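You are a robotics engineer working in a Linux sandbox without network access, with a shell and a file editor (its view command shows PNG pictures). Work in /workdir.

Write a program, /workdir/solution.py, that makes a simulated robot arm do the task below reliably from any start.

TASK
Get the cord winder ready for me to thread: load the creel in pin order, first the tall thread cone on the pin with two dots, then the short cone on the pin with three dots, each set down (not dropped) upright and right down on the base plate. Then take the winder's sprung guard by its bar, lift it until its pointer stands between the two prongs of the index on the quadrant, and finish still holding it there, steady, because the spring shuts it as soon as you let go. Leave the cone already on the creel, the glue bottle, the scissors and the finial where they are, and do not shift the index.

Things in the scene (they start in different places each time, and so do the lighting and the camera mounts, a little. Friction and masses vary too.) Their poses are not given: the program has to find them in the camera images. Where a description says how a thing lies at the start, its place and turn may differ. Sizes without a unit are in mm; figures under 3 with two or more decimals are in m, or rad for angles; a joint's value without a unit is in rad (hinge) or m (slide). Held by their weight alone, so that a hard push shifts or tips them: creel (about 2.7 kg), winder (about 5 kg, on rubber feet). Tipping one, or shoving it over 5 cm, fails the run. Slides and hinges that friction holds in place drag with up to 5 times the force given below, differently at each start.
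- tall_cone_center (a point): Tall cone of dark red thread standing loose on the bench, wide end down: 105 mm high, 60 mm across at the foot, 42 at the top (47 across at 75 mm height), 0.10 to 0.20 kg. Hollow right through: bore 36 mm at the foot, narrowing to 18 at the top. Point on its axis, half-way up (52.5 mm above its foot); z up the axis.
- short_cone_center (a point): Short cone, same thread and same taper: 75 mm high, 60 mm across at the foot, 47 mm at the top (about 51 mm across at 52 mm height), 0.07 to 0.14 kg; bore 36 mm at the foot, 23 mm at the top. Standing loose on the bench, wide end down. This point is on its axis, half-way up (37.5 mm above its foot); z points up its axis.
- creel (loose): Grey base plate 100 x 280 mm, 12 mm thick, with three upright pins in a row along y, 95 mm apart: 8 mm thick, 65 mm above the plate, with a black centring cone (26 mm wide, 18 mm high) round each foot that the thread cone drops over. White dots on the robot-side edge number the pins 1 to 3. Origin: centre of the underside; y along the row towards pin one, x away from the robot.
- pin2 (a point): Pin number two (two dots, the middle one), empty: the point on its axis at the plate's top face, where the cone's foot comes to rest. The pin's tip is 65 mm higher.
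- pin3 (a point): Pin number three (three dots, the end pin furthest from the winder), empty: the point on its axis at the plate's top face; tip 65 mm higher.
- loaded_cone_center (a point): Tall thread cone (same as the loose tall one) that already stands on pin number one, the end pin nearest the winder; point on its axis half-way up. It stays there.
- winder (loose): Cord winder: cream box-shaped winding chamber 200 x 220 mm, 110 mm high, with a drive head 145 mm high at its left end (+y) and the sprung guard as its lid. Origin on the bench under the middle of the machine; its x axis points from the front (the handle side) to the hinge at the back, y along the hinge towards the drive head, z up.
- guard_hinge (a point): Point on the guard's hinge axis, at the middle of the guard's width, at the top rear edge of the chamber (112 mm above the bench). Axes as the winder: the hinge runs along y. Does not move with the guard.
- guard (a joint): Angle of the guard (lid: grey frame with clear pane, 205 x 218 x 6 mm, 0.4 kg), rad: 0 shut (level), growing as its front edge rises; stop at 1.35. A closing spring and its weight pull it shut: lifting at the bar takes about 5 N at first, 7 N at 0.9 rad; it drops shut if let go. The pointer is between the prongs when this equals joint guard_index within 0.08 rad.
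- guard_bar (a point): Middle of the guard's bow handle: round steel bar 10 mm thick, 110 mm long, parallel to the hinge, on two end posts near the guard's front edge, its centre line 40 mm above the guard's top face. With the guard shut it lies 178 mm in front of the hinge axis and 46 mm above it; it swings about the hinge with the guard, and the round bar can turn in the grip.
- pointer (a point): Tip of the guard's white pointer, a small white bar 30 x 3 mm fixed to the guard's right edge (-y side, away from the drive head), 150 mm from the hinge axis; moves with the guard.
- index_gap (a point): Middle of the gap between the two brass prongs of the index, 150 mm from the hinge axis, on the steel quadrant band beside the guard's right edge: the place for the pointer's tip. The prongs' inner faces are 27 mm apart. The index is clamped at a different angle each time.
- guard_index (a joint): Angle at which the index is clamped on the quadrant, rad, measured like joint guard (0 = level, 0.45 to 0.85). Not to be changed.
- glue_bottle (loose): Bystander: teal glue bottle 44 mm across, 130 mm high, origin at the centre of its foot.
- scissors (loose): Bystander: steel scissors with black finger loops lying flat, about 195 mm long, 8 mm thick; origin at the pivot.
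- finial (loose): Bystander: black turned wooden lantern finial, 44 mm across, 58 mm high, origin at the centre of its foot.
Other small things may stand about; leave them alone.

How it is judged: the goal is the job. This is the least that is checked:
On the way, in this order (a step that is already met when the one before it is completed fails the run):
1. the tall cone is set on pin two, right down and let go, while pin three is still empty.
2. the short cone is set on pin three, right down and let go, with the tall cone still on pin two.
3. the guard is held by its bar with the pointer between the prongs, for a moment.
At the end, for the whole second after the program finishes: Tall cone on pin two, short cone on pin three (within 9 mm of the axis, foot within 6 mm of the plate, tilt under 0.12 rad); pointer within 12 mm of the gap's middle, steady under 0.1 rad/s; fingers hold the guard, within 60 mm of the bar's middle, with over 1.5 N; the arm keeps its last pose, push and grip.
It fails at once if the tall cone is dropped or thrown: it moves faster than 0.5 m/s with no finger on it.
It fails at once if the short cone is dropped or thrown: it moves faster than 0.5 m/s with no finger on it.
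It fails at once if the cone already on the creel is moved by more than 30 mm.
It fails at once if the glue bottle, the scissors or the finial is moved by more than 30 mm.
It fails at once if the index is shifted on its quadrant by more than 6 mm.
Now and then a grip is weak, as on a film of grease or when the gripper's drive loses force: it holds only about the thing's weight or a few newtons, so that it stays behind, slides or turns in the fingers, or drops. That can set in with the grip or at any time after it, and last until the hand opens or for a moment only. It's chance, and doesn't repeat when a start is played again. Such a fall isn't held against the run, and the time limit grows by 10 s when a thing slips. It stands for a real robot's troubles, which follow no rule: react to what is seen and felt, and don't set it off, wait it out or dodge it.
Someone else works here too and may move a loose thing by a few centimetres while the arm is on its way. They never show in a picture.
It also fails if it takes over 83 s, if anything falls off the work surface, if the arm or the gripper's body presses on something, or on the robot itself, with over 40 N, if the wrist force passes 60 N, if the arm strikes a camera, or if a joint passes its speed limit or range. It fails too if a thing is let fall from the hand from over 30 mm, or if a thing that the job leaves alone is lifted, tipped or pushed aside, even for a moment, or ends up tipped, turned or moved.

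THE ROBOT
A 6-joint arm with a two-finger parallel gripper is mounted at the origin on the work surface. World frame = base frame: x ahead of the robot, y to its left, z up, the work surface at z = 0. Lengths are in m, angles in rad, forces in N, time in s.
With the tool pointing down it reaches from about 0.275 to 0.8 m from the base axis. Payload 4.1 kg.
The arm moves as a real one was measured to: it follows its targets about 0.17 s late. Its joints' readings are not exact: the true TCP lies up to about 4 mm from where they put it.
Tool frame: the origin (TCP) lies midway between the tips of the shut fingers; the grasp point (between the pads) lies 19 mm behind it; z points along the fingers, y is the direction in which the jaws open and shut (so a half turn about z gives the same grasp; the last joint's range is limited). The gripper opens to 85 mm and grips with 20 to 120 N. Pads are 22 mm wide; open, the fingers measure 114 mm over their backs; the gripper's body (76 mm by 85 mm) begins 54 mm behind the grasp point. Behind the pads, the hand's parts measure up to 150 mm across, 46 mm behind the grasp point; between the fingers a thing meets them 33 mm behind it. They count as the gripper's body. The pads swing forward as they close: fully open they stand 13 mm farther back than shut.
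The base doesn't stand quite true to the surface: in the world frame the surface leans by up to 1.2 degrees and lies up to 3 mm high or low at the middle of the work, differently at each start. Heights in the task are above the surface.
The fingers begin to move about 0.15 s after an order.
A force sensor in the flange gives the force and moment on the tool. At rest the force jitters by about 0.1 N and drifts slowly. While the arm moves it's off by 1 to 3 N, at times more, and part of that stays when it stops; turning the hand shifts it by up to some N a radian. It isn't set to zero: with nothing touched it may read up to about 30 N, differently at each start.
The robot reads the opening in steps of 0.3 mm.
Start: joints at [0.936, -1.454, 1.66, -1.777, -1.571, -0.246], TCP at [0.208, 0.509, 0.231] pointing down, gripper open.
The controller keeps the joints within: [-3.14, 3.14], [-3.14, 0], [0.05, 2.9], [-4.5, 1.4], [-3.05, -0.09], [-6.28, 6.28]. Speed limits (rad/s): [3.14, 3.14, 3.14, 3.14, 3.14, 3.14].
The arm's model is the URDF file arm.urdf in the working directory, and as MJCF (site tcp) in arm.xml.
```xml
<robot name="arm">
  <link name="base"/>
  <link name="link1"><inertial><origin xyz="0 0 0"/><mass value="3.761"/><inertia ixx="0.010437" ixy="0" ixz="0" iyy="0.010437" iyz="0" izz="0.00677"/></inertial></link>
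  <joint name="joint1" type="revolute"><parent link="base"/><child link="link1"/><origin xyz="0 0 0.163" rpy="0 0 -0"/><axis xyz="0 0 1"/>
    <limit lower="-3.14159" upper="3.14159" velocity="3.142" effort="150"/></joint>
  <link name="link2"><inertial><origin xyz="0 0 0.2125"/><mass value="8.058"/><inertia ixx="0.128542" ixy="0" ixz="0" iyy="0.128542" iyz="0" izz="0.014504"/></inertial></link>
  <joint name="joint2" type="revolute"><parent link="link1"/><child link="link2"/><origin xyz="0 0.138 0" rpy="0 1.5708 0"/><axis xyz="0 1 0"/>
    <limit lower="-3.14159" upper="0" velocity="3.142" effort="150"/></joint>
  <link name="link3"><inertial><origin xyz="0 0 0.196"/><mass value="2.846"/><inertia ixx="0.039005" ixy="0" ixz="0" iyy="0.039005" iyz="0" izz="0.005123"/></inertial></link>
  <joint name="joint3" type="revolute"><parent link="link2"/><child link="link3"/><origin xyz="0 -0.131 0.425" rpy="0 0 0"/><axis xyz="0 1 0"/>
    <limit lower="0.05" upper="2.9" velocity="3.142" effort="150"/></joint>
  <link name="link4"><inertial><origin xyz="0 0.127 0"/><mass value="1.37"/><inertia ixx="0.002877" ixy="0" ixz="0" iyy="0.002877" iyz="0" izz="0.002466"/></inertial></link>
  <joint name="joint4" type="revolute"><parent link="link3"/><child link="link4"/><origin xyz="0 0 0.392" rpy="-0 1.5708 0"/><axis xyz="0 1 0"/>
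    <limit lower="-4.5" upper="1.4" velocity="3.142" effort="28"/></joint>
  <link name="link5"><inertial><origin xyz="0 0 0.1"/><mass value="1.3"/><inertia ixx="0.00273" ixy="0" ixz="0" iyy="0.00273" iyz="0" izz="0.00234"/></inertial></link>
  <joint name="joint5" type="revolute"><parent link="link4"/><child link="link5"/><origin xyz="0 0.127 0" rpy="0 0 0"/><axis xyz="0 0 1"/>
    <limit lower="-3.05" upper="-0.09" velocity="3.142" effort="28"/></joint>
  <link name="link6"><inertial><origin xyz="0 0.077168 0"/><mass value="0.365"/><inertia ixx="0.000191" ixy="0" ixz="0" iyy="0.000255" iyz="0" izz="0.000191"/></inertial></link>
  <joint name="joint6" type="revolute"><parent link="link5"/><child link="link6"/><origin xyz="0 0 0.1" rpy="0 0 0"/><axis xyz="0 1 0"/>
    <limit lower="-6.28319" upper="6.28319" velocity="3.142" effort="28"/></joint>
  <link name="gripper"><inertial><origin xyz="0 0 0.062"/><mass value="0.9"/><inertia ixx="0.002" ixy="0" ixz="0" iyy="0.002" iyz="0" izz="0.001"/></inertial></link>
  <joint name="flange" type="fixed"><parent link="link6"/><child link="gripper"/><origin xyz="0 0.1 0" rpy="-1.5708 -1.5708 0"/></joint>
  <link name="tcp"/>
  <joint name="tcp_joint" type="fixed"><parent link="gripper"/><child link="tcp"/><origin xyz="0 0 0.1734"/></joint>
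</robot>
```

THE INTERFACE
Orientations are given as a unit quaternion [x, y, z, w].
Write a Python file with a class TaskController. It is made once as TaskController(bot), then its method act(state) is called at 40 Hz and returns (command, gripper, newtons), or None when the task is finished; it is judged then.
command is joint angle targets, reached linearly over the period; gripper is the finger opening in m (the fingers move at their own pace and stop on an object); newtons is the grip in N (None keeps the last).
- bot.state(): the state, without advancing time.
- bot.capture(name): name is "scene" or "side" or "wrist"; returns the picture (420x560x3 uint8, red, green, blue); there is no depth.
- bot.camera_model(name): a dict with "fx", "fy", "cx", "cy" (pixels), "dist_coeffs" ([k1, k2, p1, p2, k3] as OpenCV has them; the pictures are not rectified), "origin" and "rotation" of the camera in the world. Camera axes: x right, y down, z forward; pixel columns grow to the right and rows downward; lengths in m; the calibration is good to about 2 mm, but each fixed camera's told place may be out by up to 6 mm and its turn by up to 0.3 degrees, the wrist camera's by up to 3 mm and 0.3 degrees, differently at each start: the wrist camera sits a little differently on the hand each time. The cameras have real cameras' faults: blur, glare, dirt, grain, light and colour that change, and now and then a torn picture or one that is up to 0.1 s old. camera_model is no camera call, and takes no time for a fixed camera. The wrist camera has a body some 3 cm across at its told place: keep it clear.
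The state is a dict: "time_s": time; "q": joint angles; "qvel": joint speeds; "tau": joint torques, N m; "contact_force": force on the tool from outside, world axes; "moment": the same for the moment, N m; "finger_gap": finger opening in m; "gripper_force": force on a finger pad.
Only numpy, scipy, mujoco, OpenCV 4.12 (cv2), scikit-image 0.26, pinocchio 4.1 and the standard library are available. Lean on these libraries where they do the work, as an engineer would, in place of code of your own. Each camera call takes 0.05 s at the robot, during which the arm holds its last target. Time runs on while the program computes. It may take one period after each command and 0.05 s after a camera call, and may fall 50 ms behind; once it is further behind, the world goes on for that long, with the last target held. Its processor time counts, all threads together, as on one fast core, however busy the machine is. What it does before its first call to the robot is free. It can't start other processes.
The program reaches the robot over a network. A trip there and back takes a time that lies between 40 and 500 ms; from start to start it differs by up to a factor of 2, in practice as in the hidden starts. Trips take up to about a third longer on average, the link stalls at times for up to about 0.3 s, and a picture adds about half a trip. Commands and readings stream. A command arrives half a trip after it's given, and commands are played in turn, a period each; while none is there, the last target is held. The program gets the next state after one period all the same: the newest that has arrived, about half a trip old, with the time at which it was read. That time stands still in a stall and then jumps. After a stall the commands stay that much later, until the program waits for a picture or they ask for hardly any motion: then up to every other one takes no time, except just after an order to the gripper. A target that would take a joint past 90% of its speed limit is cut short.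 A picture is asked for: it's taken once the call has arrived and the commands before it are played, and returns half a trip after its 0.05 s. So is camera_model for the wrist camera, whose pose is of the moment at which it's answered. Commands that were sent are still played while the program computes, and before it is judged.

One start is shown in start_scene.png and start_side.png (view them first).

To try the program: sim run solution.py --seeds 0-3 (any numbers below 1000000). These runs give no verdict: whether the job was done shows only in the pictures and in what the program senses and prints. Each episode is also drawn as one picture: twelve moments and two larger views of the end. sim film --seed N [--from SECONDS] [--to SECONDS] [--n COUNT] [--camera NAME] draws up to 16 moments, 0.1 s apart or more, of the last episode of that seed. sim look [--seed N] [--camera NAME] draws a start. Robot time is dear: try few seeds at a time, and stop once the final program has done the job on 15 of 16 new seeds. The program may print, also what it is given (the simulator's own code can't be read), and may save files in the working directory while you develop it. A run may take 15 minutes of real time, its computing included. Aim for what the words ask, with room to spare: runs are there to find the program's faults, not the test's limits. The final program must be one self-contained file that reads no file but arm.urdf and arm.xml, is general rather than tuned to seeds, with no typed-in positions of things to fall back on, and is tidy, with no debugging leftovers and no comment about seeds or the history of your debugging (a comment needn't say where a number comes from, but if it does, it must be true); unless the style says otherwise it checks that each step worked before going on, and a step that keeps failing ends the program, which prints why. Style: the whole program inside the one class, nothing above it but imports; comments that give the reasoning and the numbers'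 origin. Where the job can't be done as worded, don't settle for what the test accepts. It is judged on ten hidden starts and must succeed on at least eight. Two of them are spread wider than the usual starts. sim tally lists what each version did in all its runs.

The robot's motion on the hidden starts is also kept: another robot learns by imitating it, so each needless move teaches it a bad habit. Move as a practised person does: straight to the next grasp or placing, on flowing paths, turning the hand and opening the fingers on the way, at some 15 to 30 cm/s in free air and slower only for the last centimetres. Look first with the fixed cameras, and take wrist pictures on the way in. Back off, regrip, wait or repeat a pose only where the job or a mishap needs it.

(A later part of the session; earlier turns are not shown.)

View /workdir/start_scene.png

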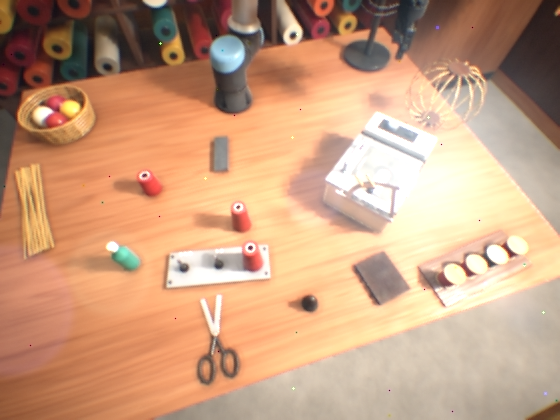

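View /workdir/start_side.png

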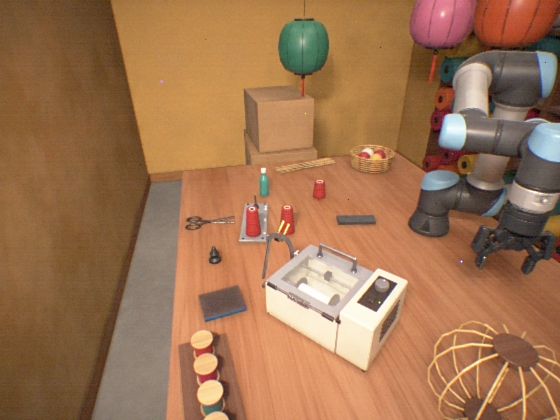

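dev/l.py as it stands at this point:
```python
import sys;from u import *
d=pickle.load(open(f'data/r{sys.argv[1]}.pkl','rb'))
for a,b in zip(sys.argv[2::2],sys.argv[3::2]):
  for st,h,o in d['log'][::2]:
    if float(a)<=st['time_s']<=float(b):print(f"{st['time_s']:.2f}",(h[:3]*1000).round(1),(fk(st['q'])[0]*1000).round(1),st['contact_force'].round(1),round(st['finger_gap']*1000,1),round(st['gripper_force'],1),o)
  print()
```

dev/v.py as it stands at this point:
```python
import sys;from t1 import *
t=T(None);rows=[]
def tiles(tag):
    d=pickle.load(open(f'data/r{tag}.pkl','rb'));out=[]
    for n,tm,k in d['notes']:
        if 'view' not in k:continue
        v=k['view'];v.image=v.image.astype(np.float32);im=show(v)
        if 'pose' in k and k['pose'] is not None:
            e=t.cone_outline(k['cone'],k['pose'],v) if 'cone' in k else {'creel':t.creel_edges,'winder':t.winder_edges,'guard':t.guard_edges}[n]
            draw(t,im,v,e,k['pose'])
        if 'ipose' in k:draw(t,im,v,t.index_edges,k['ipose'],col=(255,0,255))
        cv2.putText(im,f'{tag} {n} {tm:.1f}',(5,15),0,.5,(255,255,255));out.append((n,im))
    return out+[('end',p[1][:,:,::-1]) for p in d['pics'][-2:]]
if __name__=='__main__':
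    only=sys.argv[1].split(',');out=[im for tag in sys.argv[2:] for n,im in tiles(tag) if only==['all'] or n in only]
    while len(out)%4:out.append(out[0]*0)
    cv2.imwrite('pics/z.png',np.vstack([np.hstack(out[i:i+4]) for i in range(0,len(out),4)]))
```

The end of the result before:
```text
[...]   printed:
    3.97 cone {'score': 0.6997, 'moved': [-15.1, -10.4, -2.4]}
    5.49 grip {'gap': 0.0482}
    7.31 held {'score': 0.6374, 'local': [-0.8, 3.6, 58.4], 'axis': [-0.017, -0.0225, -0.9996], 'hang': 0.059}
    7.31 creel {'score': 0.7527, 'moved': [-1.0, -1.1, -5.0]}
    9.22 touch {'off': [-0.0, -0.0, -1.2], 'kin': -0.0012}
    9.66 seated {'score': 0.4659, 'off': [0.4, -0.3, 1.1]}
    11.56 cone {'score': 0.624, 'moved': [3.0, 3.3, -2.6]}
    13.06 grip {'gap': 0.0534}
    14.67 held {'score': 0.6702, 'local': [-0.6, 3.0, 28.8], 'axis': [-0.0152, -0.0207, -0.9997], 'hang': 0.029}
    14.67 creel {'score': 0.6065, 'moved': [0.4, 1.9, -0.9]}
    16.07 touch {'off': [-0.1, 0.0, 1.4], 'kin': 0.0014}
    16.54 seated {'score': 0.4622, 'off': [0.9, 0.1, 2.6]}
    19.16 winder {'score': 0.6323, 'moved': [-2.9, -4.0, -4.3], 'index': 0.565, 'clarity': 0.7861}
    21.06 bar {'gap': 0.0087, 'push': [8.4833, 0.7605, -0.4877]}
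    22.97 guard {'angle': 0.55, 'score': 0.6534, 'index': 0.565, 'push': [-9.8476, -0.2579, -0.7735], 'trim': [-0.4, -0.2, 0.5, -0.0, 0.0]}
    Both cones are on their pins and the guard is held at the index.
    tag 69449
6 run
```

```bash
cd /workdir; python dev/l.py 54727 6.5 8.5 9.5 10.4;  python dev/v.py winder,guard 34646 54727 23054 36712 61660 69449
```

View /workdir/pics/z.png

```text
6.53 [ 407.8 -373.7   42.9] [ 407.7 -373.7   44.2] [  4.1 -11.6  -1.1] 78.0 0.0 0.0
6.58 [ 407.8 -373.7   42.9] [ 407.7 -373.7   43.6] [  4.  -11.9  -0.9] 76.7 0.0 0.0
6.62 [ 407.8 -373.7   42.9] [ 407.7 -373.7   43.3] [  4.  -11.8  -1. ] 69.9 0.0 0.0
6.67 [ 407.8 -373.7   42.9] [ 407.7 -373.7   43.1] [  4.1 -12.1  -0.8] 62.9 0.0 0.0
6.72 [ 407.8 -373.7   42.9] [ 407.7 -373.7   43. ] [  3.8 -12.1  -0.8] 55.6 0.0 0.0
6.78 [ 407.8 -373.7   42.9] [ 407.8 -373.8   43. ] [ 0.8 -8.7 20.1] 48.2 27.1 0.0
6.82 [ 407.8 -373.7   43.4] [ 407.9 -374.    43.3] [  2.7 -10.7   5.4] 48.0 30.0 0.0
6.88 [ 407.8 -373.7   45.4] [ 407.9 -374.    43.3] [  2.9 -10.8   5.6] 48.0 30.1 0.0
6.92 [ 407.8 -373.7   50. ] [ 407.9 -374.    43.3] [  2.9 -10.9   5.4] 48.0 30.1 0.0
6.97 [ 408.  -373.5   57.6] [ 407.8 -374.    43.4] [  3.1 -11.1   4.1] 48.0 30.1 0.0
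7.02 [ 409.  -372.5   67.5] [ 407.8 -373.9   43.5] [  4. -12.  -1.] 48.0 30.7 0.0
7.08 [ 411.3 -370.3   78.5] [ 407.7 -373.6   44.4] [  3.5 -11.8  -3.2] 47.7 30.9 0.0
7.12 [ 415.1 -366.5   89.4] [ 407.6 -373.5   46.9] [  3.4 -12.2  -3.2] 47.7 30.9 0.0
7.17 [ 420.2 -361.6  100. ] [ 407.7 -373.3   51.4] [  2.8 -11.7  -3.2] 47.7 30.9 0.0
7.22 [ 426.  -355.9  110.5] [ 408.4 -372.8   58. ] [  3.4 -12.3  -3.2] 47.7 30.9 0.0
7.28 [ 432.  -350.   121.4] [ 409.7 -371.7   66.4] [  3.1 -13.1  -2.2] 47.7 30.9 0.0
7.32 [ 437.9 -344.3  132.5] [ 411.7 -370.    74.2] [  2.9 -12.1  -2. ] 47.7 30.9 0.0
7.37 [ 444.  -338.3  143. ] [ 415.1 -367.    84.1] [  3.6 -12.3  -2.4] 47.7 30.9 0.0
7.42 [ 450.7 -331.7  151.9] [ 420.1 -362.2   96. ] [  3.2 -12.9  -1.9] 47.7 30.9 0.0
7.47 [ 458.4 -324.2  158.2] [ 425.2 -357.4  106.5] [  4.1 -12.2  -2.6] 47.7 30.9 0.0
7.53 [ 467.  -315.8  162. ] [ 430.7 -352.1  117.2] [  3.  -12.5  -1.8] 47.7 30.9 0.0
7.57 [ 476.4 -306.6  163.6] [ 435.5 -347.5  126.1] [  3.2 -12.5  -1.9] 47.7 30.9 0.0
7.62 [ 486.2 -296.9  164. ] [ 442.8 -340.6  137.6] [  3.2 -12.7  -2. ] 47.7 30.9 0.0
7.67 [ 496.2 -287.2  164. ] [ 449.6 -333.9  146. ] [  2.9 -12.3  -1.5] 47.7 30.9 0.0
7.72 [ 505.9 -277.7  163.7] [ 457.2 -326.6  152.5] [  3.6 -12.3  -1.9] 47.7 30.9 0.0
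7.78 [ 514.7 -269.1  162.9] [ 465.4 -318.4  157.1] [  3.2 -11.8  -1.1] 47.7 30.9 0.0
7.83 [ 521.6 -262.3  161.7] [ 474.3 -309.7  160. ] [  3.3 -12.4  -1.9] 47.7 30.9 0.0
7.88 [ 526.4 -257.7  160.2] [ 483.6 -300.6  161.7] [  3.6 -12.6  -1.5] 47.7 30.9 0.0
7.92 [ 528.9 -255.2  158.9] [ 493.  -291.3  162.6] [  4.2 -12.2  -6. ] 46.3 36.4 0.0
7.97 [ 529.8 -254.3  158. ] [ 502.  -282.4  162.7] [  4.5 -11.   -1.9] 46.3 34.4 0.0
8.01 [ 530.  -254.1  157.7] [ 507.5 -276.9  162.5] [  4.7 -10.8  -1.7] 46.3 34.4 0.0
8.07 [ 530.  -254.1  157.6] [ 516.7 -267.6  161.5] [  4.8 -10.8  -1.8] 46.3 34.4 0.0
8.12 [ 530.  -254.1  157.6] [ 521.7 -262.6  160.4] [  4.7 -11.   -2.6] 46.3 34.4 0.0
8.18 [ 530.  -254.1  157.6] [ 525.  -259.1  159.4] [  4.3 -11.5  -2.1] 46.3 34.4 0.0
8.22 [ 530.  -254.1  157.6] [ 526.8 -257.2  158.7] [  3.9 -11.7  -2.9] 46.3 34.4 0.0
8.26 [ 530.  -254.1  157.6] [ 528.  -256.   158.3] [  4.1 -10.9  -2.3] 46.3 34.4 0.0
8.32 [ 530.  -254.1  157.6] [ 529.1 -254.9  157.8] [  3.8 -11.5  -1.9] 46.3 34.4 0.0

9.54 [ 527.3 -250.1   62.2] [ 527.2 -250.1   77.5] [  3.8 -12.   -2. ] 46.3 34.4 0.0
9.59 [ 527.3 -250.1   61.3] [ 527.3 -250.1   75.4] [  3.5 -11.8  -1.1] 46.3 34.4 0.0
9.64 [ 527.3 -250.1   60.7] [ 527.3 -250.1   73.2] [  3.9 -11.8  -1.6] 46.3 34.4 0.0
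9.69 [ 527.3 -250.1   60.4] [ 527.3 -250.1   70.9] [  4.1 -11.7  -1.7] 46.3 34.4 0.0
9.72 [ 527.3 -250.1   60.1] [ 527.3 -250.1   69.4] [  4.3 -11.4  -2. ] 46.3 34.4 0.0
9.79 [ 527.3 -250.1   59.9] [ 527.3 -250.1   66.7] [  4.2 -11.8  -1.9] 46.3 34.4 0.0
9.84 [ 527.3 -250.1   59.6] [ 527.3 -250.1   65. ] [  3.4 -11.7  -1.9] 46.3 34.4 0.0
9.89 [ 527.3 -250.1   64.4] [ 527.6 -250.3   64.2] [-0.8 -7.1 24.1] 46.3 37.7 0.078
9.94 [ 527.3 -250.1   64.4] [ 528.  -250.6   64.1] [-2.2 -6.4 32.9] 46.3 38.9 0.078
9.99 [ 527.3 -250.1   64.4] [ 528.3 -250.9   63.9] [-3.4 -5.7 39.6] 46.3 39.8 0.078
10.03 [ 527.3 -250.1   64.4] [ 528.4 -251.    63.8] [-4.4 -5.2 43.7] 46.3 40.4 0.078
10.09 [ 527.3 -250.1   64.4] [ 528.6 -251.2   63.8] [-5.2 -4.4 48.1] 46.3 41.0 0.078
10.13 [ 527.3 -250.1   64.4] [ 528.6 -251.2   63.9] [-3.5 -5.7 40.7] 46.3 40.0 0.078
10.18 [ 527.3 -250.1   64.4] [ 528.4 -251.    64.3] [  2.  -10.1  20.6] 46.3 37.2 0.078
10.22 [ 527.3 -250.1   64.4] [ 528.2 -250.8   64.5] [  4.7 -12.2   5.1] 46.9 20.1 0.078
```

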